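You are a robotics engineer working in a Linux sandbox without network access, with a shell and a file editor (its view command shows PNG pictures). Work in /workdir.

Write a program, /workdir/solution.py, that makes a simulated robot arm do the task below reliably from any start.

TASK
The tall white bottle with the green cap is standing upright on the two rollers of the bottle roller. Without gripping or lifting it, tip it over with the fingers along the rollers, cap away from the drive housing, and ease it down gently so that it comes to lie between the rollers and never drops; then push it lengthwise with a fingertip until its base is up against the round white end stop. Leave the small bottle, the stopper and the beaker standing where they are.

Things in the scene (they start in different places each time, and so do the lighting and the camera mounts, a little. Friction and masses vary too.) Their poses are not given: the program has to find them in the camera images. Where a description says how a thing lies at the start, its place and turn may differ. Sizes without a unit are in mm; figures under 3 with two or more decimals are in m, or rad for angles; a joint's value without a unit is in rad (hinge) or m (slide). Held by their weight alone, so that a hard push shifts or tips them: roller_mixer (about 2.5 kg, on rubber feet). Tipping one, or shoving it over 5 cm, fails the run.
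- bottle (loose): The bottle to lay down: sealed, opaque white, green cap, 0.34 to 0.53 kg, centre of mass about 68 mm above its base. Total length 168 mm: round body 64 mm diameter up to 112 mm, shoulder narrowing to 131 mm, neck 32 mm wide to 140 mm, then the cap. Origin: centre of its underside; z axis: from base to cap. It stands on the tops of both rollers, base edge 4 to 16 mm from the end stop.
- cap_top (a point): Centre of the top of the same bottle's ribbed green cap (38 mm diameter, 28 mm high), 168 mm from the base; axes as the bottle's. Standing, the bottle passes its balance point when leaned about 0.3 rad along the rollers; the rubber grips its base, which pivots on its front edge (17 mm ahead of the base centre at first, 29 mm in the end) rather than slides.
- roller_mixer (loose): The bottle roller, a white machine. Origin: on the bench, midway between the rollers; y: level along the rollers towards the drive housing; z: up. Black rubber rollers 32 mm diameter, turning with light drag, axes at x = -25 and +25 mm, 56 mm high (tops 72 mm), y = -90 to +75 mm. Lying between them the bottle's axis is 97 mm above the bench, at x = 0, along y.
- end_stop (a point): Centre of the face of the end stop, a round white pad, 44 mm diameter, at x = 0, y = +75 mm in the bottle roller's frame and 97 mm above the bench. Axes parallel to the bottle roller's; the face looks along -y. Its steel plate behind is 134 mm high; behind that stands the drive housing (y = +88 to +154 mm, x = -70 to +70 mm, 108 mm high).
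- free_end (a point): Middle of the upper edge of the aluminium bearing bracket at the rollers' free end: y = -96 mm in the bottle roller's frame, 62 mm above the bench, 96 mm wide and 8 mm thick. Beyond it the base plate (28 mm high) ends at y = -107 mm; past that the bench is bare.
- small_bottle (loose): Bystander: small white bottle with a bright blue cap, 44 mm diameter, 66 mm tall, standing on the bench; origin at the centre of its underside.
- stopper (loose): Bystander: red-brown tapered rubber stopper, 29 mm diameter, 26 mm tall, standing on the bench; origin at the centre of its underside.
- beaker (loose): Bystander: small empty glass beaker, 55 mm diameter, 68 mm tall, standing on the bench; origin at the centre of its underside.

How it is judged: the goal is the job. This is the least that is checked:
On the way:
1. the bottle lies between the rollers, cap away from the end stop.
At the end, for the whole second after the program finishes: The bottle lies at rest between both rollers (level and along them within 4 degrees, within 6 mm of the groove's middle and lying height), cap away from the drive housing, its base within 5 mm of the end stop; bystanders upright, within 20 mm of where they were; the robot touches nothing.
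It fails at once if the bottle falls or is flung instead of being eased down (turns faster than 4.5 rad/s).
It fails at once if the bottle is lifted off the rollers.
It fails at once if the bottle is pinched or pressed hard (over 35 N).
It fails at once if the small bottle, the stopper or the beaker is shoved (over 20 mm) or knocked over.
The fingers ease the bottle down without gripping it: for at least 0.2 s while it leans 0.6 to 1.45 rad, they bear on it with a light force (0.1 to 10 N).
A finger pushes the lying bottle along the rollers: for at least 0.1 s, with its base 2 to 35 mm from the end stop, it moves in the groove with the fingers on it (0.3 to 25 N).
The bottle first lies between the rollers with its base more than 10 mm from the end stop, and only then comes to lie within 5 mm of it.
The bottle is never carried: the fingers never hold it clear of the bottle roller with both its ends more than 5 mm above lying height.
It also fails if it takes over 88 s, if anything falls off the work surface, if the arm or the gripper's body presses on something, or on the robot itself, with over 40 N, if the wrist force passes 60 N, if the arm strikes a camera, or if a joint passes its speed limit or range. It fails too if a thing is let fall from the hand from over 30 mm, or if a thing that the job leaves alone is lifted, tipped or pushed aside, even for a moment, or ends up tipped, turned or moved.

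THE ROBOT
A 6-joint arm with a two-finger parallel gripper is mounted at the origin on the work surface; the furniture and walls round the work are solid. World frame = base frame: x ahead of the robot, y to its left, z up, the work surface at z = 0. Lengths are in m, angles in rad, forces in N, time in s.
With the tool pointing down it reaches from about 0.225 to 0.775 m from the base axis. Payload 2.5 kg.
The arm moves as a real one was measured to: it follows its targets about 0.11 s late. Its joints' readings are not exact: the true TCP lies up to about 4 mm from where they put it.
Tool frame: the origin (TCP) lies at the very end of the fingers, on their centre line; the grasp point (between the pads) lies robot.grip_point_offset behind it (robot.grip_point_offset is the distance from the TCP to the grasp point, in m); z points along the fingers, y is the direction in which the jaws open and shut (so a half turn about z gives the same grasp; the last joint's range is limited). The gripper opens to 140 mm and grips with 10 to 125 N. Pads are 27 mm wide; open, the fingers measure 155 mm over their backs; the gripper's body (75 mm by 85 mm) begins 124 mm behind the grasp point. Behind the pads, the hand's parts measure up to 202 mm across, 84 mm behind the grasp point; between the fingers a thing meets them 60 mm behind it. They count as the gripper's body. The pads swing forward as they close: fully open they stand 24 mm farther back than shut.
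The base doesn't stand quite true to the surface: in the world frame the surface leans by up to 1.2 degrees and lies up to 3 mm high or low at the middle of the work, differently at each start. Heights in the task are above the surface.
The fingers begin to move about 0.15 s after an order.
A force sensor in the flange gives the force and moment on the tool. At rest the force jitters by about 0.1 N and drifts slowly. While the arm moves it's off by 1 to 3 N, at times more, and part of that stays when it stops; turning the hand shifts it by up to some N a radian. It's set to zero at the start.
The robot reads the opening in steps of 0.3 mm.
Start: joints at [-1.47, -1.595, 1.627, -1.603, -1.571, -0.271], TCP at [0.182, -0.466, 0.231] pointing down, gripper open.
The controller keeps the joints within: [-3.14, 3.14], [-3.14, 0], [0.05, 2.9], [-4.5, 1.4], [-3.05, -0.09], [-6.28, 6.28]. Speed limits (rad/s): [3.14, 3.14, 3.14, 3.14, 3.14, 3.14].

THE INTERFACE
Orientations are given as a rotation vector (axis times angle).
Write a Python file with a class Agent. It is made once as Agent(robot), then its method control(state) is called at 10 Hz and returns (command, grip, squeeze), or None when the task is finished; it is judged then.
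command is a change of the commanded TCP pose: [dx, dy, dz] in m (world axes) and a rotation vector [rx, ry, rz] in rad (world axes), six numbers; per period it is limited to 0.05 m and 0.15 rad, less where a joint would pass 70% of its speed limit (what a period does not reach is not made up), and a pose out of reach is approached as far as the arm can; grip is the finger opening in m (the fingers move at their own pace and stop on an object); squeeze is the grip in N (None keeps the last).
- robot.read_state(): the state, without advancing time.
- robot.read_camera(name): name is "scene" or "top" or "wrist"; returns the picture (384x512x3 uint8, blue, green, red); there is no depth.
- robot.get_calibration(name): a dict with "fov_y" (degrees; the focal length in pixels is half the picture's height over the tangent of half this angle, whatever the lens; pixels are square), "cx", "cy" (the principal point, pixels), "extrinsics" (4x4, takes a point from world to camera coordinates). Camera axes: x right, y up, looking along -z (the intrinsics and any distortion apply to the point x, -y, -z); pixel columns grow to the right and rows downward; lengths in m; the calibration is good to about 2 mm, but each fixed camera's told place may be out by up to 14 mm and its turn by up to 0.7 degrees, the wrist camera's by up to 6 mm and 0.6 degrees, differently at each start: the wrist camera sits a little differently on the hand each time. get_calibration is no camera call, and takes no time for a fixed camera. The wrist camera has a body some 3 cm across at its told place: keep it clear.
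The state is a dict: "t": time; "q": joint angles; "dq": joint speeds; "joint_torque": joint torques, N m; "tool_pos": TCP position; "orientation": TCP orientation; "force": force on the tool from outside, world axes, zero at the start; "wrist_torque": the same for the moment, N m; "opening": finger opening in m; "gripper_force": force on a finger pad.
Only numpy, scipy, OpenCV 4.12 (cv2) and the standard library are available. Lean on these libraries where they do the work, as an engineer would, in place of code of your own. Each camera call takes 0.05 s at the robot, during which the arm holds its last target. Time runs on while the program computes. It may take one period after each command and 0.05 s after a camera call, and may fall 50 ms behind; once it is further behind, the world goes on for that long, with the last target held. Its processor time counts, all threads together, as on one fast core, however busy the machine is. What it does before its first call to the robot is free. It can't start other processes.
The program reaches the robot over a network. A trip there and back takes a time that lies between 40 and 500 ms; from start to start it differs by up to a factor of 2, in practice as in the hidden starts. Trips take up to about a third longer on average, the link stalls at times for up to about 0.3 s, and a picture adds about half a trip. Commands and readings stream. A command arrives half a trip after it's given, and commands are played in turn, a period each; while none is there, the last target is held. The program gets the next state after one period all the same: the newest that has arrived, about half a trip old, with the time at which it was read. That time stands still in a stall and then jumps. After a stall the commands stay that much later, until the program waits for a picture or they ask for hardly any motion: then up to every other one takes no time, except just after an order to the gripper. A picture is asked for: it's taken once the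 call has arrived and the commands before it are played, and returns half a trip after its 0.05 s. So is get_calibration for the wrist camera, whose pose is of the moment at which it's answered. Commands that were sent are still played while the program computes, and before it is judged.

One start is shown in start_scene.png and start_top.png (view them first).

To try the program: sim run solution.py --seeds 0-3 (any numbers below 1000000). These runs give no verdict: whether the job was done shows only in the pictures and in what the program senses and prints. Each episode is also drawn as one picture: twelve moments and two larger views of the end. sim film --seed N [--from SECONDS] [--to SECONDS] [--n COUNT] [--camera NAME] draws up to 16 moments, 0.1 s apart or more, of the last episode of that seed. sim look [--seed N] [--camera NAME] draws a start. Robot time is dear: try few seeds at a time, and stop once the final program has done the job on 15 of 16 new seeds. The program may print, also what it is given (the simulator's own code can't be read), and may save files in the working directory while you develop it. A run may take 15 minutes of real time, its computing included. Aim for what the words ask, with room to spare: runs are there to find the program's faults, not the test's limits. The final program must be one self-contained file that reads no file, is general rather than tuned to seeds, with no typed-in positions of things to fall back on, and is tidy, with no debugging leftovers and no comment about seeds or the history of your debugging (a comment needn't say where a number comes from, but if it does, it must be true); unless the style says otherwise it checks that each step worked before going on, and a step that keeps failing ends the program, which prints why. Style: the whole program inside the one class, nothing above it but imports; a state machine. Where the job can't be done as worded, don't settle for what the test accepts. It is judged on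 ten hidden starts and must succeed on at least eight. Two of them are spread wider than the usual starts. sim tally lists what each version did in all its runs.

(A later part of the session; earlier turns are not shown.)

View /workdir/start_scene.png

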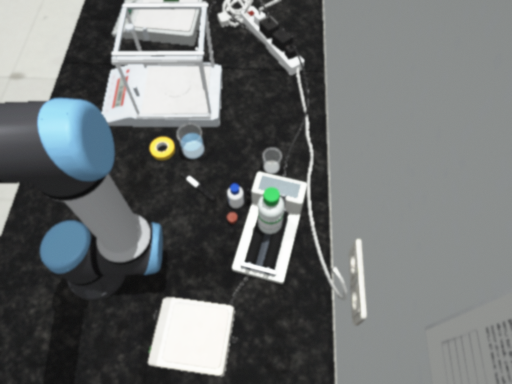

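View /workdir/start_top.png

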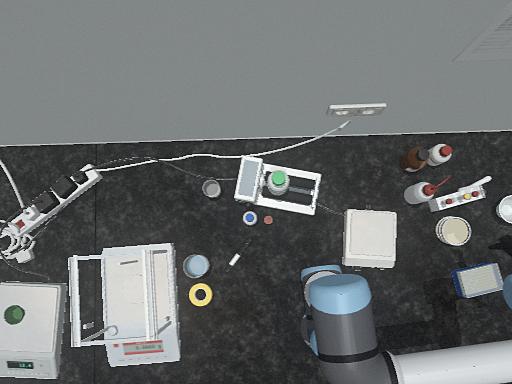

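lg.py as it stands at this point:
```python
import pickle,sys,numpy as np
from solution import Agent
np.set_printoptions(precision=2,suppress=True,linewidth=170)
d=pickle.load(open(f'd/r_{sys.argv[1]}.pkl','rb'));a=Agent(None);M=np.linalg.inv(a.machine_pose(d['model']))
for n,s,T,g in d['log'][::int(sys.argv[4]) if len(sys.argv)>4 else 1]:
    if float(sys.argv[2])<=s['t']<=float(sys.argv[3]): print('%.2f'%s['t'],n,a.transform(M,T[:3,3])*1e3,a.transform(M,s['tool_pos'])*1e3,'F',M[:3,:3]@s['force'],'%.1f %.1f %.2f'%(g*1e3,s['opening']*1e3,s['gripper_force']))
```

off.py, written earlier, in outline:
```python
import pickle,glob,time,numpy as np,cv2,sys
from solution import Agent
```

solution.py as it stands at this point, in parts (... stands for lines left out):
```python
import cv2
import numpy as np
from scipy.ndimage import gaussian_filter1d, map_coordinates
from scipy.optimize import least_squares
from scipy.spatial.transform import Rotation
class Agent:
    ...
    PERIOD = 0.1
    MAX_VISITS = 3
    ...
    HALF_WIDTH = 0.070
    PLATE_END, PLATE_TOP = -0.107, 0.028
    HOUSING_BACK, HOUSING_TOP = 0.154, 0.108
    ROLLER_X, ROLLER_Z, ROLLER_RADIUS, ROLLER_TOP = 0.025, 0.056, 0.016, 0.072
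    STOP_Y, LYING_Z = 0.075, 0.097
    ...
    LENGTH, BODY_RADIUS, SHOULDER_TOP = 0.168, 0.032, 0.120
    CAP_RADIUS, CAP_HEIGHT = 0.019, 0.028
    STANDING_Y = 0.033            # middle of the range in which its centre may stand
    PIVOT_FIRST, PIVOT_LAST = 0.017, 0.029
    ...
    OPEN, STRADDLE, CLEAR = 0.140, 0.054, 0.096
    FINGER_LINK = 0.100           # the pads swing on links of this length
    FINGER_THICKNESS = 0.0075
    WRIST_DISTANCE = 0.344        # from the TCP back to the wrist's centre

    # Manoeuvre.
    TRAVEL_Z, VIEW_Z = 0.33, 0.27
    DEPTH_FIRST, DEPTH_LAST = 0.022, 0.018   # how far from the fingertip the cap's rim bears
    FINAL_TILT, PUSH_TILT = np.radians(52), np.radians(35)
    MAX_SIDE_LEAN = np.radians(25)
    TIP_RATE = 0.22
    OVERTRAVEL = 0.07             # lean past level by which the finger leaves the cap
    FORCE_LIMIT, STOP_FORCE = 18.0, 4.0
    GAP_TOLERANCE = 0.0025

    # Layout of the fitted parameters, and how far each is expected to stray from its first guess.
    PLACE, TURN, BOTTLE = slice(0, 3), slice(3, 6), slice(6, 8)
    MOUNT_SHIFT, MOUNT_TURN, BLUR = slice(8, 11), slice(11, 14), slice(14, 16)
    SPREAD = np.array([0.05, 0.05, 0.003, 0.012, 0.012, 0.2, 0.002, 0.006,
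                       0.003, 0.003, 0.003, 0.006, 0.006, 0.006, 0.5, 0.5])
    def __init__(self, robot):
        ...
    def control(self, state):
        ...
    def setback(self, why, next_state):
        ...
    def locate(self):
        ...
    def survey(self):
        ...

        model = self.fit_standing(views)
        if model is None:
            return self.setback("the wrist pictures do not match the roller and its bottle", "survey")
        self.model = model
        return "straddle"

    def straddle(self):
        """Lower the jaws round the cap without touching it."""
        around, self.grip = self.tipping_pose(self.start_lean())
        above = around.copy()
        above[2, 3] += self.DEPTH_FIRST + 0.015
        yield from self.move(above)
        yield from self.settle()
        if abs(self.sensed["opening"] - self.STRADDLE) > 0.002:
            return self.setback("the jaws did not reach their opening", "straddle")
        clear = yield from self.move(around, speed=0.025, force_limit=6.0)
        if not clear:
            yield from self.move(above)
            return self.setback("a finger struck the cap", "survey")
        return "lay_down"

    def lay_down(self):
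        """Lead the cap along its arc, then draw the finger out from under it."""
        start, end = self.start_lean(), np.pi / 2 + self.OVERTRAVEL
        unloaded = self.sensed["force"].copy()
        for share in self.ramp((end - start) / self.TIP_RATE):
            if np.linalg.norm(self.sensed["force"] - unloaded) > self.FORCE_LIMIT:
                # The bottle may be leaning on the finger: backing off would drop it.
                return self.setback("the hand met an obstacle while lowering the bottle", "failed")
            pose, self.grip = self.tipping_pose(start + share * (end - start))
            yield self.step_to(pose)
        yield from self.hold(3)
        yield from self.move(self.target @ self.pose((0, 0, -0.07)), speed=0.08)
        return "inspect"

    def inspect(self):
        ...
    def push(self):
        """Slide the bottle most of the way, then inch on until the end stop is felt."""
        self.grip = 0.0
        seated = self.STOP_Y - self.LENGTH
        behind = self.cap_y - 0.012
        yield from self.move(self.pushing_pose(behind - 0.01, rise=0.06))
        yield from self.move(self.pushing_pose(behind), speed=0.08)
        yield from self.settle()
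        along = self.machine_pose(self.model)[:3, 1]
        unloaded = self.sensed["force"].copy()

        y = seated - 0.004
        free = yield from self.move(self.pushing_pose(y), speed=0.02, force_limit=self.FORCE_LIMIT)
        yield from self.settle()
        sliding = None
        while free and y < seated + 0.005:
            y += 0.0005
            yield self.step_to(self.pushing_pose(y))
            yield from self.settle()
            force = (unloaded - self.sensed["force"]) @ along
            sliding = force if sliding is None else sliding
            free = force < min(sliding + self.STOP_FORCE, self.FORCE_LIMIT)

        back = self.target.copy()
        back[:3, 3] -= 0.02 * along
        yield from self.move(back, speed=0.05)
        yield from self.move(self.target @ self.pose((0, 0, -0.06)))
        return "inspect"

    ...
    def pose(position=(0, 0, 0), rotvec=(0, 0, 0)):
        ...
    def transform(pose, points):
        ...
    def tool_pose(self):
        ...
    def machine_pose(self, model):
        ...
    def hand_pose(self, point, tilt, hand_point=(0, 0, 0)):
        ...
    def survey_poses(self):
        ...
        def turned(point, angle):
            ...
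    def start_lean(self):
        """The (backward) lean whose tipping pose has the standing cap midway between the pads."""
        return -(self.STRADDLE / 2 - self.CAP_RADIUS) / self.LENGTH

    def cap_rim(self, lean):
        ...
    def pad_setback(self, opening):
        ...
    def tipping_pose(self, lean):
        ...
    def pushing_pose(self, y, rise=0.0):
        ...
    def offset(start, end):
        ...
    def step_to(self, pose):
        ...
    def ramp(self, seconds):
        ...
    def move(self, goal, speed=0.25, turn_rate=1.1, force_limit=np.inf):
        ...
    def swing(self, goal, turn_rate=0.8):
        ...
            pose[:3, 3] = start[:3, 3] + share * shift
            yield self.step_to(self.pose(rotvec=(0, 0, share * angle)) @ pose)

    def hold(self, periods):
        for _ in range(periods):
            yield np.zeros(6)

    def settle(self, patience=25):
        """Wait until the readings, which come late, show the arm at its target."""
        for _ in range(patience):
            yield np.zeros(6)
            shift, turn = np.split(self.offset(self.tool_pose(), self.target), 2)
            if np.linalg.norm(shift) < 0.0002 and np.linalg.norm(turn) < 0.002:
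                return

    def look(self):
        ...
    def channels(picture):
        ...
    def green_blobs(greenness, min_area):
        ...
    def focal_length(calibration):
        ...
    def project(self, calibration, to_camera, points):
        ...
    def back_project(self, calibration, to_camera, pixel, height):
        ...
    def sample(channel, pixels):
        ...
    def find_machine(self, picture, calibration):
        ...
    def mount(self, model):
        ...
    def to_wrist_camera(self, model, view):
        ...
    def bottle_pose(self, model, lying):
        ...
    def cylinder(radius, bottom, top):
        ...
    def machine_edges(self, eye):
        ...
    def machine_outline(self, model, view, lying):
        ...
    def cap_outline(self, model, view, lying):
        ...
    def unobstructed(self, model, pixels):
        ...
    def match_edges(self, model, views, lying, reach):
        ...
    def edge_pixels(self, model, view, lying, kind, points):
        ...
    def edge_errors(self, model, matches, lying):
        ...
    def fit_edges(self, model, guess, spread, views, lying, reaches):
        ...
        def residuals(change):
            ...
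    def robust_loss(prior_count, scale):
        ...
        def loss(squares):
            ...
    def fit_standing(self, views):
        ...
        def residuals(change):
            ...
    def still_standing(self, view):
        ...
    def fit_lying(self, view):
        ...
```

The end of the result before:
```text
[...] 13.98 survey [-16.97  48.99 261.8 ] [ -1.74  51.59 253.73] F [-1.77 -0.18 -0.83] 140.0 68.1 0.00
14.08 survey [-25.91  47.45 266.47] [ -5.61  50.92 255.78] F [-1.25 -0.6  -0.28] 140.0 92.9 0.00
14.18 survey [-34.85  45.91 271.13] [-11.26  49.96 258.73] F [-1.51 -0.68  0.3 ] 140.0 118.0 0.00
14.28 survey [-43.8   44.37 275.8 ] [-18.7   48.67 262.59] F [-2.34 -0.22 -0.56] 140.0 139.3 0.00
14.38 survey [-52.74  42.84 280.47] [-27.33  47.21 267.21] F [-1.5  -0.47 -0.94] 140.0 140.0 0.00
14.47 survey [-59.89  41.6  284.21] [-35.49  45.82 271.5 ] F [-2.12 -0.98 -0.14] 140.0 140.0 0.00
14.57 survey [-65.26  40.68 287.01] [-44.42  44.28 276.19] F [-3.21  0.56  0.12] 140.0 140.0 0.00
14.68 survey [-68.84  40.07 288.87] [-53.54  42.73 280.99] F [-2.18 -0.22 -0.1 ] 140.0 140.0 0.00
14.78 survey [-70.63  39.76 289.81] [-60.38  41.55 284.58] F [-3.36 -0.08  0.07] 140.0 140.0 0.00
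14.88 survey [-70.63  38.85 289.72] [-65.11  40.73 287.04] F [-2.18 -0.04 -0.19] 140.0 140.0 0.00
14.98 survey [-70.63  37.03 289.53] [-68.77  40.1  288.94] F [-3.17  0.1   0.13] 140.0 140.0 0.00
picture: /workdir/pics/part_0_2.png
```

```bash
cd /workdir; python3 - <<'E'
s=open('solution.py').read()
a=s.index('    def straddle(self):');b=s.index('    def lay_down')
s=s[:a]+'''    def straddle(self):
        """Lower the jaws wide round the cap, then narrow them until they almost touch it."""
        self.grip = self.CLEAR
        around, _ = self.tipping_pose(self.start_lean())
        above = around.copy()
        above[2, 3] += self.DEPTH_FIRST + 0.015
        yield from self.move(above)
        yield from self.settle()
        clear = yield from self.move(around, speed=0.03, force_limit=6.0)
        if clear:
            for self.grip in np.linspace(self.CLEAR, self.STRADDLE, 10):
                yield np.zeros(6)
            yield from self.wait_for(lambda: abs(self.sensed["opening"] - self.STRADDLE) < 0.001)
            if abs(self.sensed["opening"] - self.STRADDLE) < 0.001 and self.sensed["gripper_force"] < 1.0:
                return "lay_down"
        self.grip = self.CLEAR
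        yield from self.move(above)
        return self.setback("the jaws did not come round the cap freely", "survey")

'''+s[b:]
s=s.replace('''"""The (backward) lean whose tipping pose has the standing cap midway between the pads."""
        return -(self''','''"""The lean whose tipping pose has the standing cap midway between the pads."""
        return (self''')
a=s.index('        y = seated - 0.004');b=s.index('        back = self.target.copy()')
s=s[:a]+'''        near = seated - 0.005
        free = yield from self.move(self.pushing_pose(near), speed=0.02, force_limit=self.FORCE_LIMIT)
        forces = []
        for y in np.arange(near, seated + 0.008, self.CREEP_SPEED * self.PERIOD):
            forces.append((unloaded - self.sensed["force"]) @ along)
            if not free or forces[-1] > min(np.median(forces) + self.STOP_FORCE, self.FORCE_LIMIT):
                break
            yield self.step_to(self.pushing_pose(y))

'''+s[b:]
s=s.replace("    TIP_RATE = 0.22\n","    TIP_RATE, CREEP_SPEED = 0.22, 0.002\n")
a=s.index('    def settle(');b=s.index('    def look(')
s=s[:a]+'''    def wait_for(self, condition, patience=25):
        """Hold still until the readings, which come late, meet the condition."""
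        for _ in range(patience):
            yield np.zeros(6)
            if condition():
                return

    def settle(self):
        def arrived():
            shift, turn = np.split(self.offset(self.tool_pose(), self.target), 2)
            return np.linalg.norm(shift) < 0.0002 and np.linalg.norm(turn) < 0.002

        yield from self.wait_for(arrived)

'''+s[b:]
open('solution.py','w').write(s)
from solution import Agent
import numpy as np
a=Agent(None);a.model=np.zeros(16);a.model[7]=.033
print(a.tipping_pose(a.start_lean())[0].round(4),a.cap_rim(np.pi/2))
E
cat solution.py devtail.py > dev.py;  sim run dev.py --seeds 2
```

```text
[[-1.      0.      0.      0.    ]
 [ 0.      0.9996  0.0275  0.0337]
 [-0.      0.0275 -0.9996  0.2162]
 [ 0.      0.      0.      1.    ]] [ 0.         -0.16142062  0.078     ]
seed 2: ran (44.28 s, 0.23 s of it while the program computed)
  peaks (forces smoothed over 0.04 s; joint_speed as a share of its limit): {'wrist_N': 8.81, 'joint_speed': 0.37}
  printed:
    0.0 locate 
    4.0 survey 
    11.1 straddle [ 0.4965  0.1552 -0.0037  0.013   0.001  -0.2106  0.0016  0.0358  0.0005  0.0057  0.0051 -0.002   0.0052  0.0007  0.0928 -0.2625]
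    15.1 lay_down 
    24.4 inspect 
    The bottle lies 67.3 mm from the end stop.
    27.2 push 
    39.1 inspect 
    41.5 s: the bottle is not seen lying between the rollers
    42.9 s: the bottle is not seen lying between the rollers
    Giving up: the bottle is not seen lying between the rollers
    saved 49136
seed 2 drawn, picture: /workdir/pics/film_5_2.png
1 run
```

View /workdir/pics/film_5_2.png

```bash
cd /workdir; python3 lg.py 49136 14 39 2; sim film --seed 2 --from 15 --to 24 --n 16 --camera wrist
```

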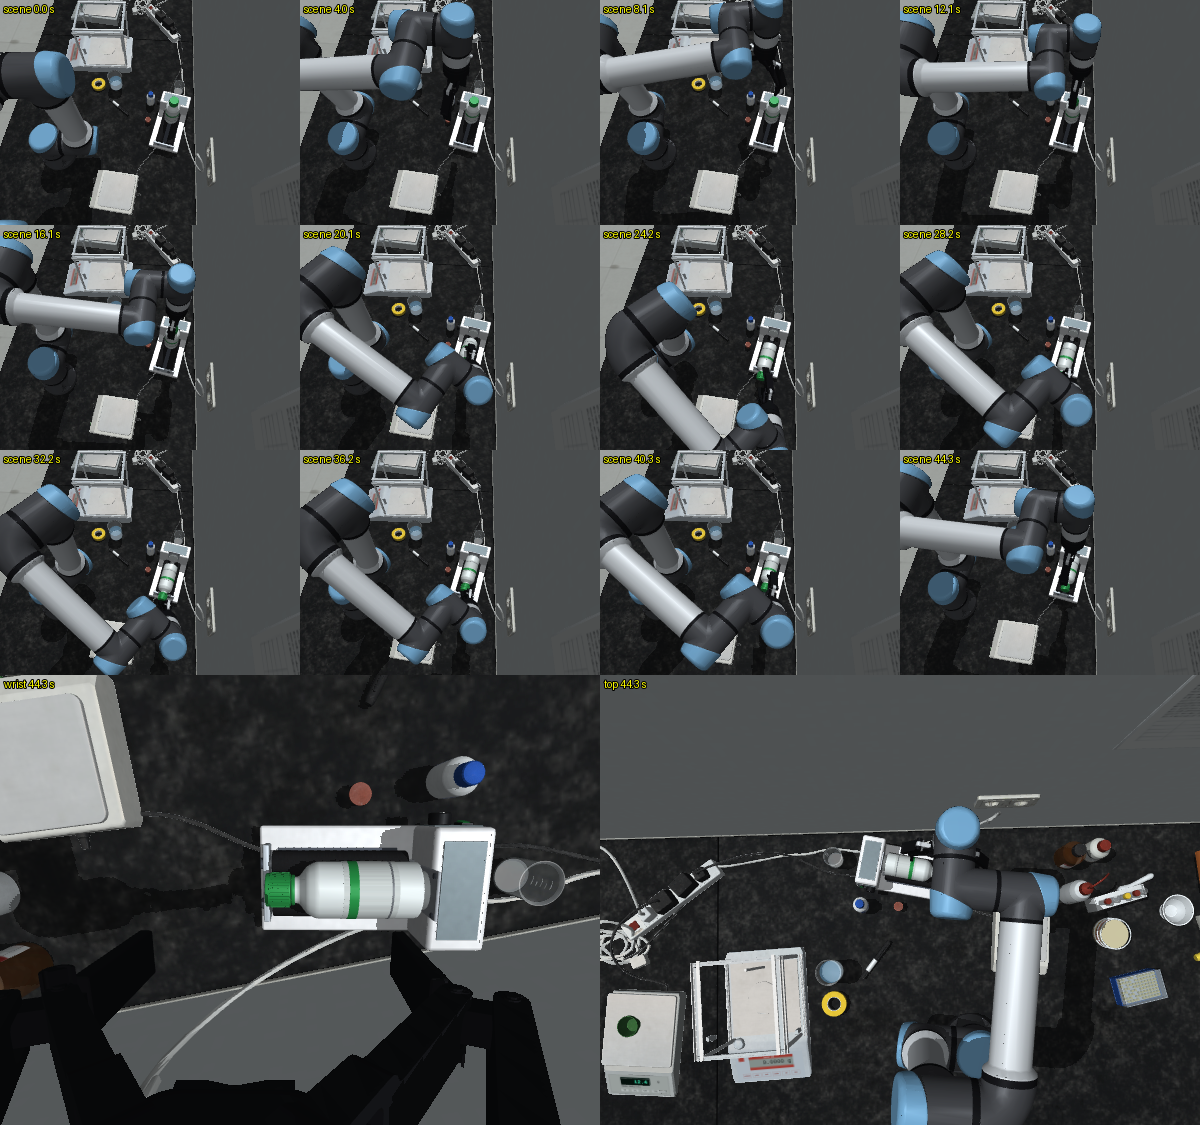

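```text
14.19 straddle [  1.46  36.42 216.68] [  1.46  36.42 216.69] F [-1.89 -0.54 -0.19] 82.0 95.9 0.00
14.40 straddle [  1.46  36.42 216.68] [  1.46  36.42 216.67] F [-1.68 -0.75 -0.48] 72.7 86.8 0.00
14.60 straddle [  1.46  36.42 216.68] [  1.46  36.42 216.68] F [-1.54 -0.63 -0.45] 63.3 77.3 0.00
14.79 straddle [  1.46  36.42 216.68] [  1.46  36.42 216.68] F [-1.78 -1.12 -0.35] 54.0 68.1 0.00
15.00 straddle [  1.46  36.42 216.68] [  1.46  36.42 216.68] F [-1.57 -0.3  -0.35] 54.0 58.6 0.00
15.20 lay_down [  1.46  34.4  216.78] [  1.46  36.42 216.68] F [-1.71 -0.43 -0.43] 54.0 53.9 0.00
15.39 lay_down [  1.44  29.69 216.94] [  1.45  35.55 216.72] F [-1.72 -0.37  0.23] 54.0 53.9 0.00
15.59 lay_down [  1.4   22.97 216.94] [  1.43  32.08 216.85] F [-2.48 -0.32  0.37] 54.0 53.9 0.00
15.80 lay_down [  1.34  16.26 216.66] [  1.43  25.84 216.97] F [-2.25  0.63  0.65] 54.0 53.9 0.18
15.98 lay_down [  1.26   9.57 216.1 ] [  1.38  19.69 216.86] F [-1.84 -0.33  0.62] 54.0 53.9 0.18
16.20 lay_down [  1.15   2.93 215.28] [  1.29  12.43 216.38] F [-1.7  -0.44  0.13] 54.0 53.9 0.16
16.39 lay_down [  1.02  -3.66 214.19] [  1.19   6.06 215.71] F [-2.   -0.93  0.01] 54.0 53.9 0.20
16.59 lay_down [  0.88 -10.18 212.83] [  1.06  -0.56 214.74] F [-2.08 -0.36  0.55] 54.0 53.9 0.18
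16.79 lay_down [  0.71 -16.64 211.2 ] [  0.95  -7.13 213.5 ] F [-2.12 -1.27 -0.33] 54.0 53.9 0.12
17.00 lay_down [  0.53 -23.01 209.31] [  0.83 -13.   212.13] F [-1.44 -1.57 -0.95] 54.0 53.9 0.04
17.19 lay_down [  0.32 -29.28 207.17] [  0.69 -16.88 211.13] F [-2.52 -0.88 -0.43] 54.0 53.9 0.04
17.40 lay_down [  0.1  -35.45 204.77] [  0.5  -23.5  209.13] F [-2.32 -0.49 -0.52] 54.0 53.9 0.00
17.59 lay_down [ -0.14 -40.79 202.19] [  0.3  -29.53 207.05] F [-1.48 -1.65 -0.3 ] 55.4 53.9 0.38
17.78 lay_down [ -0.42 -45.27 199.49] [  0.08 -35.44 204.73] F [-3.11 -0.89 -0.6 ] 58.2 53.9 0.12
17.99 lay_down [ -0.72 -49.62 196.6 ] [ -0.19 -40.96 202.04] F [-2.46 -1.33 -0.23] 61.0 55.3 0.23
18.20 lay_down [ -1.05 -53.82 193.52] [ -0.48 -45.65 199.21] F [-1.83 -1.    0.37] 63.8 58.3 0.20
18.39 lay_down [ -1.4  -57.87 190.27] [ -0.77 -49.81 196.42] F [-2.31 -1.11 -0.83] 66.7 61.0 0.26
18.59 lay_down [ -1.77 -61.76 186.85] [ -1.1  -54.01 193.34] F [-2.47 -0.81 -1.25] 69.5 63.7 0.27
18.79 lay_down [ -2.18 -65.48 183.27] [ -1.45 -58.06 190.08] F [-1.9  -0.35 -0.26] 72.3 66.8 0.29
18.97 lay_down [ -2.6  -69.02 179.53] [ -1.78 -61.47 187.09] F [-2.32  0.02 -1.34] 75.1 69.5 0.23
19.19 lay_down [ -3.06 -72.38 175.64] [ -2.24 -65.66 183.05] F [-2.08 -0.93 -1.08] 77.9 72.2 0.33
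19.40 lay_down [ -3.54 -75.54 171.61] [ -2.68 -69.33 179.12] F [-1.93 -1.53 -1.12] 80.8 75.3 0.36
19.59 lay_down [ -4.04 -78.51 167.45] [ -3.12 -72.54 175.41] F [-3.11 -1.78 -1.25] 83.6 78.0 0.38
19.80 lay_down [ -4.58 -81.27 163.16] [ -3.62 -75.82 171.2 ] F [-2.07 -1.24 -0.8 ] 86.4 80.7 0.42
19.99 lay_down [ -4.95 -83.79 158.73] [ -4.1  -78.65 167.21] F [-1.85 -1.52 -1.88] 89.2 83.4 0.43
20.20 lay_down [ -5.3  -86.09 154.18] [ -4.63 -81.51 162.72] F [-2.33 -0.92 -1.62] 92.0 86.4 0.47
20.39 lay_down [ -5.65 -88.15 149.52] [ -5.   -83.92 158.48] F [-1.91 -1.07 -1.98] 94.9 89.2 0.48
20.59 lay_down [ -5.92 -90.88 144.53] [ -5.35 -86.2  153.92] F [-1.87 -1.37 -1.64] 96.0 91.9 0.50
20.80 lay_down [ -6.13 -93.96 139.24] [ -5.72 -88.38 149.06] F [-2.   -1.42 -1.42] 96.0 94.9 0.52
21.00 lay_down [ -6.33 -96.79 133.82] [ -5.98 -91.15 144.03] F [-1.8  -0.45 -1.38] 96.0 95.9 0.46
21.20 lay_down [ -6.52 -99.35 128.28] [ -6.18 -94.2  138.74] F [-3.03 -1.28 -1.72] 96.0 95.9 0.48
21.40 lay_down [  -6.71 -101.65  122.64] [ -6.39 -97.   133.3 ] F [-1.84 -1.11 -2.59] 96.0 95.9 0.48
21.60 lay_down [  -6.88 -103.68  116.9 ] [ -6.57 -99.55 127.76] F [-2.39 -1.33 -1.72] 96.0 95.9 0.50
21.79 lay_down [  -7.05 -105.44  111.07] [  -6.75 -101.74  122.35] F [-1.95 -1.2  -2.13] 96.0 95.9 0.49
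22.00 lay_down [  -7.2  -106.91  105.18] [  -6.93 -103.83  116.36] F [-1.03 -1.56 -2.12] 96.0 95.9 0.50
22.20 lay_down [  -7.35 -108.04   99.09] [  -7.09 -105.56  110.54] F [-2.45 -0.3  -1.46] 96.0 95.9 0.51
22.40 lay_down [  -7.42 -108.27   92.48] [  -7.24 -107.01  104.64] F [-1.55 -1.8  -1.55] 96.0 95.9 0.51
22.60 lay_down [  -7.46 -108.29   88.8 ] [  -7.32 -108.06   98.38] F [-1.89 -2.69 -1.36] 96.0 95.9 0.00
22.80 lay_down [  -7.47 -108.28   88.06] [  -7.44 -108.26   92.25] F [-2.2  -1.58 -0.25] 96.0 95.9 0.00
23.00 lay_down [  -7.47 -108.28   88.06] [  -7.48 -108.27   88.82] F [-2.38 -1.29  0.06] 96.0 95.9 0.02
23.20 lay_down [  -6.27 -111.83   90.84] [  -7.44 -108.25   88.19] F [-2.41 -1.41  2.71] 96.0 95.9 1.20
23.40 lay_down [  -3.45 -120.13   97.31] [  -6.92 -110.02   89.45] F [-2.45 -0.29 -0.47] 96.0 95.9 0.00
23.59 lay_down [   0.57 -131.97  106.56] [  -4.9  -115.95   94.08] F [-1.44 -0.29 -0.43] 96.0 95.9 0.00
23.80 lay_down [   4.59 -143.81  115.81] [  -1.1  -126.98  102.66] F [-1.66 -1.47  0.34] 96.0 95.9 0.00
24.00 lay_down [   8.2  -154.47  124.14] [   2.92 -138.81  111.88] F [-2.09 -1.17 -1.42] 96.0 95.9 0.00
24.20 lay_down [  10.21 -160.39  128.76] [   6.84 -150.3   120.84] F [-1.55 -1.44 -0.18] 96.0 95.9 0.00
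24.39 inspect [  10.6  -161.53  133.51] [   9.44 -157.97  126.83] F [-1.7  -1.54 -1.07] 140.0 95.9 0.00
24.60 inspect [  10.54 -161.29  152.67] [  10.52 -161.35  130.68] F [-1.67 -1.13 -0.88] 140.0 95.9 0.00
24.80 inspect [  10.45 -160.91  183.31] [  10.52 -161.38  143.6 ] F [-1.86 -1.28 -1.88] 140.0 134.9 0.00
25.00 inspect [  10.39 -160.68  202.46] [  10.57 -161.12  170.4 ] F [-1.85  0.6  -1.65] 140.0 140.0 0.00
25.20 inspect [  10.15 -158.62  207.71] [  10.55 -160.83  195.31] F [-1.69 -0.52 -1.98] 140.0 140.0 0.00
25.39 inspect [   8.98 -148.55  214.85] [  10.39 -160.58  204.57] F [-2.09 -1.71 -1.53] 140.0 140.0 0.00
25.60 inspect [   6.89 -130.43  227.69] [   9.84 -155.89  209.38] F [-1.89 -3.08 -1.01] 140.0 140.0 0.00
25.80 inspect [   4.56 -110.3   241.97] [   8.22 -143.18  218.16] F [-2.44 -2.12 -1.25] 140.0 140.0 0.00
26.00 inspect [  2.23 -90.17 256.24] [   5.74 -123.87  231.67] F [-1.42 -1.63  0.07] 140.0 140.0 0.00
26.19 inspect [  0.6  -76.08 266.23] [   3.35 -104.64  245.28] F [-2.72 -1.76 -0.92] 140.0 140.0 0.00
26.40 inspect [ -0.1  -70.04 270.51] [  1.18 -85.11 259.41] F [-2.65  0.39 -0.09] 140.0 140.0 0.00
26.60 inspect [ -0.1  -70.04 270.51] [  0.11 -73.48 267.87] F [-2.74 -0.35 -0.26] 140.0 140.0 0.00
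26.79 inspect [ -0.1  -70.04 270.51] [ -0.16 -69.96 270.42] F [-2.34 -1.54  0.27] 140.0 140.0 0.00
27.22 push [ -0.09 -73.43 267.14] [ -0.1  -70.04 270.51] F [-2.36 -1.55 -0.08] 0.0 140.0 0.00
27.42 push [ -0.08 -90.34 250.31] [ -0.09 -70.98 269.52] F [-2.96 -1.05  0.43] 0.0 140.0 0.00
27.62 push [  -0.05 -120.79  220.02] [ -0.16 -82.19 258.21] F [-2.7  -0.79 -0.78] 0.0 101.0 0.00
27.82 push [  -0.03 -154.61  186.36] [  -0.22 -108.38  231.93] F [-3.26 -1.79 -0.69] 0.0 48.8 0.00
28.02 push [  -0.01 -178.29  162.8 ] [  -0.11 -141.88  198.64] F [-1.83 -0.79 -0.17] 0.0 1.0 0.00
28.22 push [   0.   -188.44  152.7 ] [  -0.01 -168.46  172.43] F [-1.09 -2.88 -0.53] 0.0 0.0 0.00
28.36 push [   0.   -187.69  148.2 ] [   0.01 -181.43  159.59] F [-1.49 -2.41 -0.02] 0.0 0.0 0.00
28.62 push [   0.   -185.94  137.7 ] [   0.06 -188.1   150.45] F [-1.48 -1.08 -0.46] 0.0 0.0 0.00
28.82 push [  -0.   -183.44  122.7 ] [   0.07 -186.85  142.95] F [-1.12 -0.77  0.6 ] 0.0 0.0 0.00
29.02 push [   0.   -180.94  107.7 ] [   0.05 -184.52  129.  ] F [-2.11 -1.61 -0.79] 0.0 0.0 0.00
29.23 push [   0.   -179.19   97.2 ] [   0.04 -182.02  114.03] F [-2.08 -2.56  0.43] 0.0 0.0 0.00
29.43 push [   0.   -178.44   92.7 ] [  -0.04 -179.85  101.26] F [-1.57 -1.32 -0.16] 0.0 0.0 0.00
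29.62 push [   0.   -178.44   92.7 ] [  -0.04 -178.68   94.23] F [-2.03 -1.91 -0.52] 0.0 0.0 0.00
29.82 push [   0.   -178.05   92.7 ] [  -0.02 -178.44   92.73] F [-2.06 -1.31 -0.34] 0.0 0.0 0.00
30.02 push [   0.   -176.09   92.7 ] [   0.01 -178.32   92.7 ] F [-2.38 -2.   -0.38] 0.0 0.0 0.00
30.22 push [  -0.   -172.58   92.7 ] [   0.01 -177.11   92.69] F [-2.33 -1.01 -0.41] 0.0 0.0 0.00
30.43 push [  -0.   -168.66   92.7 ] [   0.01 -174.16   92.69] F [-1.89 -1.26 -0.13] 0.0 0.0 0.00
30.62 push [   0.   -164.75   92.7 ] [   0.   -170.32   92.7 ] F [-2.39 -1.63 -0.51] 0.0 0.0 0.00
30.63 push [  -0.   -160.84   92.7 ] [   0.   -170.16   92.69] F [-2.75 -1.88 -0.64] 0.0 0.0 0.00
31.02 push [   0.   -156.93   92.7 ] [   0.02 -166.41   92.7 ] F [-1.88 -2.28 -0.75] 0.0 0.0 0.00
31.23 push [   0.   -153.02   92.7 ] [   0.17 -163.23   92.7 ] F [-0.55 -4.6   0.13] 0.0 -0.0 1.32
31.43 push [   0.   -149.11   92.7 ] [   0.21 -159.35   92.73] F [-0.82 -3.68  0.89] 0.0 -0.0 1.31
31.62 push [  -0.  -145.2   92.7] [   0.21 -155.6    92.73] F [-1.04 -3.84  0.3 ] 0.0 -0.0 1.24
31.82 push [   0.   -141.29   92.7 ] [   0.24 -151.52   92.74] F [-0.49 -3.47  0.38] 0.0 -0.0 1.22
32.02 push [  -0.   -137.38   92.7 ] [   0.16 -147.59   92.69] F [-1.97 -2.85 -0.71] 0.0 -0.0 1.01
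32.23 push [   0.   -133.47   92.7 ] [   0.1  -143.65   92.66] F [-1.53 -3.2  -0.84] 0.0 -0.0 0.93
32.42 push [  -0.   -129.56   92.7 ] [   0.09 -139.74   92.65] F [-1.68 -3.51 -1.05] 0.0 -0.0 0.91
32.62 push [   0.   -125.65   92.7 ] [   0.08 -135.82   92.65] F [-2.27 -4.29 -1.07] 0.0 -0.0 0.90
32.83 push [   0.   -121.74   92.7 ] [   0.08 -131.92   92.64] F [-1.68 -3.02 -1.22] 0.0 -0.0 0.89
33.02 push [   0.   -117.83   92.7 ] [   0.08 -128.17   92.64] F [-1.73 -3.16 -0.83] 0.0 -0.0 0.88
33.22 push [  -0.   -113.92   92.7 ] [   0.07 -124.25   92.64] F [-1.68 -3.6  -1.42] 0.0 -0.0 0.87
33.42 push [   0.   -110.01   92.7 ] [   0.06 -120.18   92.64] F [-1.6  -3.03 -1.86] 0.0 -0.0 0.86
33.62 push [   0.   -106.49   92.7 ] [   0.06 -116.27   92.64] F [-1.72 -3.38 -1.14] 0.0 -0.0 0.86
33.83 push [   0.   -104.53   92.7 ] [   0.06 -112.36   92.64] F [-1.6  -2.73 -1.03] 0.0 -0.0 0.85
34.02 push [   0.   -104.14   92.7 ] [   0.05 -108.51   92.64] F [-0.95 -3.52 -1.6 ] 0.0 -0.0 0.84
34.22 push [   0.   -103.74   92.7 ] [   0.04 -105.78   92.63] F [-1.15 -2.76 -1.78] 0.0 -0.0 0.83
34.42 push [   0.   -103.34   92.7 ] [   0.05 -104.43   92.63] F [-1.33 -3.19 -1.25] 0.0 -0.0 0.84
34.62 push [   0.   -102.94   92.7 ] [   0.05 -103.78   92.63] F [-1.39 -2.92 -1.67] 0.0 -0.0 0.84
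34.82 push [   0.   -102.54   92.7 ] [   0.05 -103.38   92.63] F [-1.42 -3.33 -1.88] 0.0 -0.0 0.84
35.02 push [   0.   -102.14   92.7 ] [   0.05 -102.96   92.63] F [-1.83 -3.31 -2.06] 0.0 -0.0 0.84
35.22 push [   0.   -101.74   92.7 ] [   0.05 -102.58   92.63] F [-1.23 -3.57 -1.48] 0.0 -0.0 0.84
35.42 push [  -0.   -101.34   92.7 ] [   0.05 -102.18   92.63] F [-1.67 -3.44 -1.87] 0.0 -0.0 0.84
35.62 push [   0.   -100.94   92.7 ] [   0.05 -101.76   92.63] F [-1.32 -3.12 -1.88] 0.0 -0.0 0.84
35.83 push [  -0.   -100.54   92.7 ] [   0.05 -101.37   92.63] F [-0.92 -3.22 -1.51] 0.0 -0.0 0.84
36.02 push [  -0.   -100.14   92.7 ] [   0.05 -100.96   92.63] F [-0.87 -2.68 -1.33] 0.0 -0.0 0.84
36.23 push [  0.   -99.74  92.7 ] [   0.05 -100.56   92.63] F [-1.48 -3.25 -1.95] 0.0 -0.0 0.84
36.42 push [ -0.   -99.34  92.7 ] [   0.05 -100.18   92.63] F [-1.76 -3.32 -1.37] 0.0 -0.0 0.84
36.62 push [  0.   -98.94  92.7 ] [  0.05 -99.77  92.63] F [-1.74 -3.5  -1.52] 0.0 -0.0 0.84
36.81 push [  0.   -98.54  92.7 ] [  0.05 -99.4   92.63] F [-1.56 -2.96 -1.27] 0.0 -0.0 0.84
37.02 push [  0.   -98.14  92.7 ] [  0.05 -98.98  92.63] F [-1.36 -3.21 -1.26] 0.0 -0.0 0.84
37.23 push [  0.   -97.74  92.7 ] [  0.1  -98.69  92.61] F [-1.08 -4.7  -1.19] 0.0 -0.0 1.64
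37.42 push [ -0.   -97.34  92.7 ] [  0.15 -98.47  92.59] F [-1.09 -5.91 -1.02] 0.0 -0.0 2.52
37.59 push [  0.   -98.14  92.7 ] [  0.21 -98.3   92.58] F [-0.75 -7.95 -0.51] 0.0 -0.0 3.30
37.83 push [   0.   -103.14   92.7 ] [  0.27 -98.09  92.55] F [-0.53 -9.75  0.11] 0.0 -0.0 4.39
38.02 push [   0.   -111.14   92.7 ] [  0.16 -98.73  92.58] F [-0.96 -4.68 -1.49] 0.0 -0.0 1.58
38.22 push [   0.   -116.14   92.7 ] [  -0.02 -102.5    92.7 ] F [-2.22 -1.15 -0.83] 0.0 -0.0 0.00
38.42 push [   0.65 -119.26   95.72] [   0.01 -110.31   92.69] F [-1.86 -1.61 -0.19] 0.0 -0.0 0.00
38.62 push [   3.91 -129.85  110.85] [   0.02 -115.63   92.69] F [-1.64 -0.95 -0.88] 0.0 -0.0 0.00
38.83 push [   8.48 -144.68  132.02] [   0.52 -119.13   95.63] F [-2.49 -0.15 -1.65] 0.0 -0.0 0.00
picture: /workdir/pics/part_1_2.png
```

View /workdir/pics/part_1_2.png

```bash
cd /workdir; python3 lg.py 49136 22.3 23.7; cat > off2.py <<'E'
import pickle,sys,numpy as np,cv2
from solution import Agent
from off import draw
d=pickle.load(open(f'd/r_{sys.argv[1]}.pkl','rb'));a=Agent(None);a.model=d['model'];a.camera=d['camera']
O=[]
for im,T,n in d['views']:
    if n!='inspect':continue
    v=dict(tool=T,channels=a.channels(im));print(a.green_blobs(v['channels'][1],200),a.still_standing(v));y=a.fit_lying(v);print(y)
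    m=a.model.copy();m[6:8]=0,(y+.168 if y else .075)
    O.append(draw(a,m,v,im,True,4)[300:1100,500:1800])
cv2.imwrite('/tmp/f.png',np.vstack(O[:2]))
E
python3 off2.py 49136
```

View /tmp/f.png

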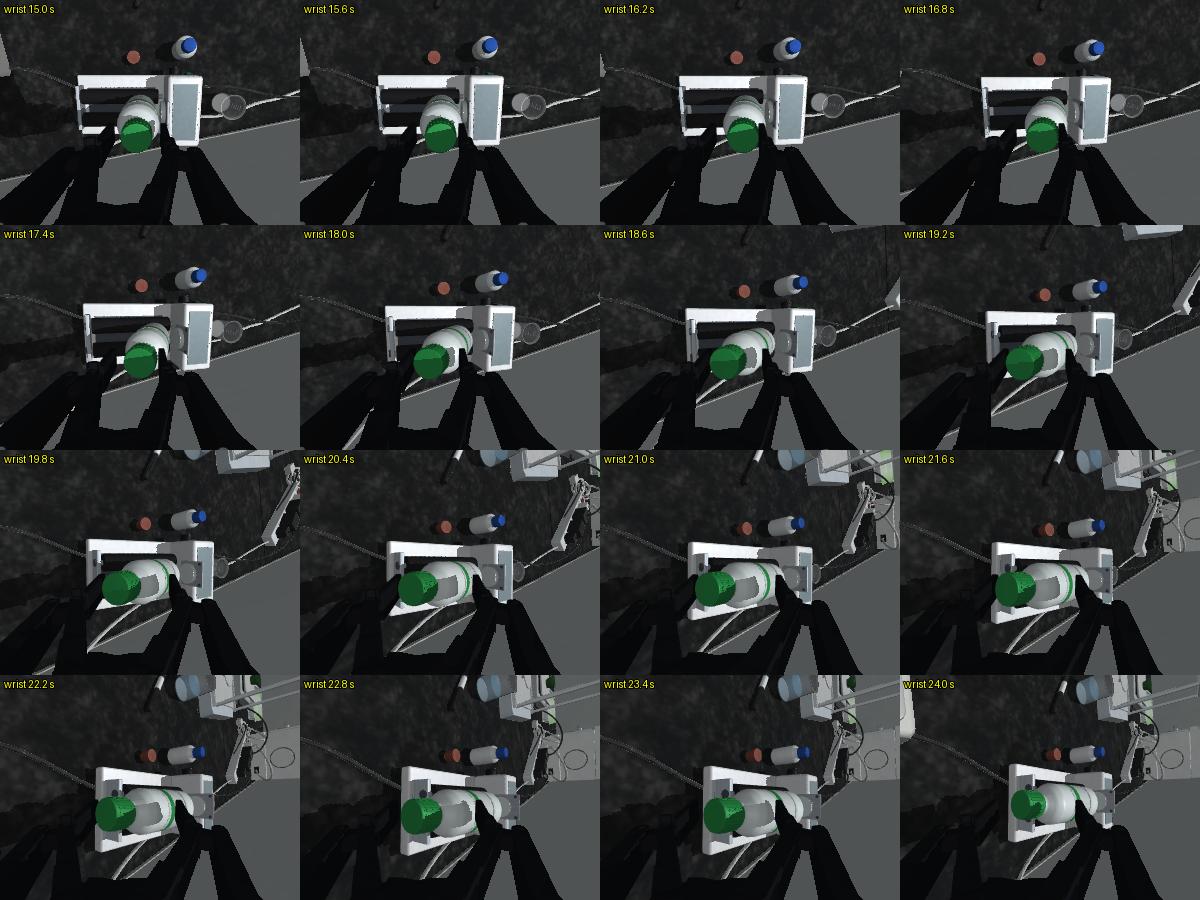

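```text
22.30 lay_down [  -7.39 -108.2    95.42] [  -7.17 -106.32  107.6 ] F [-1.74 -0.69 -1.86] 96.0 95.9 0.47
22.40 lay_down [  -7.42 -108.27   92.48] [  -7.24 -107.01  104.64] F [-1.55 -1.8  -1.55] 96.0 95.9 0.51
22.49 lay_down [  -7.45 -108.29   90.27] [  -7.28 -107.57  101.9 ] F [-2.06 -1.77 -1.  ] 96.0 95.9 0.16
22.60 lay_down [  -7.46 -108.29   88.8 ] [  -7.32 -108.06   98.38] F [-1.89 -2.69 -1.36] 96.0 95.9 0.00
22.69 lay_down [  -7.47 -108.28   88.06] [  -7.38 -108.21   95.29] F [-1.69 -1.37 -1.  ] 96.0 95.9 0.00
22.80 lay_down [  -7.47 -108.28   88.06] [  -7.44 -108.26   92.25] F [-2.2  -1.58 -0.25] 96.0 95.9 0.00
22.90 lay_down [  -7.47 -108.28   88.06] [  -7.47 -108.28   90.17] F [-2.07 -1.16 -0.31] 96.0 95.9 0.00
23.00 lay_down [  -7.47 -108.28   88.06] [  -7.48 -108.27   88.82] F [-2.38 -1.29  0.06] 96.0 95.9 0.02
23.09 lay_down [  -7.07 -109.47   88.99] [  -7.48 -108.24   88.28] F [-2.13 -1.44  1.86] 96.0 95.9 0.98
23.20 lay_down [  -6.27 -111.83   90.84] [  -7.44 -108.25   88.19] F [-2.41 -1.41  2.71] 96.0 95.9 1.20
23.29 lay_down [  -5.06 -115.39   93.61] [  -7.41 -108.55   88.39] F [-2.62 -0.45  1.31] 96.0 95.9 0.47
23.40 lay_down [  -3.45 -120.13   97.31] [  -6.92 -110.02   89.45] F [-2.45 -0.29 -0.47] 96.0 95.9 0.00
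23.50 lay_down [  -1.44 -126.05  101.94] [  -6.05 -112.57   91.44] F [-2.63 -1.51  0.04] 96.0 95.9 0.00
23.59 lay_down [   0.57 -131.97  106.56] [  -4.9  -115.95   94.08] F [-1.44 -0.29 -0.43] 96.0 95.9 0.00
23.70 lay_down [   2.58 -137.89  111.19] [  -3.1  -121.23   98.19] F [-1.9  -0.75 -0.34] 96.0 95.9 0.00
[array([182.1877, 174.5734]), array([246.6564, 175.6641])] False
-0.16045962074567047
   kind 0 70 70 55 0.16
   kind 1 40 40 23 0.81
[array([236.0822, 175.3724]), array([302.4054, 174.9162])] False
None
   kind 0 71 71 56 0.28
   kind 1 40 40 15 1.76
[array([236.1681, 175.3192]), array([302.5774, 174.8793])] False
None
   kind 0 71 71 56 0.22
   kind 1 40 40 15 1.64
```

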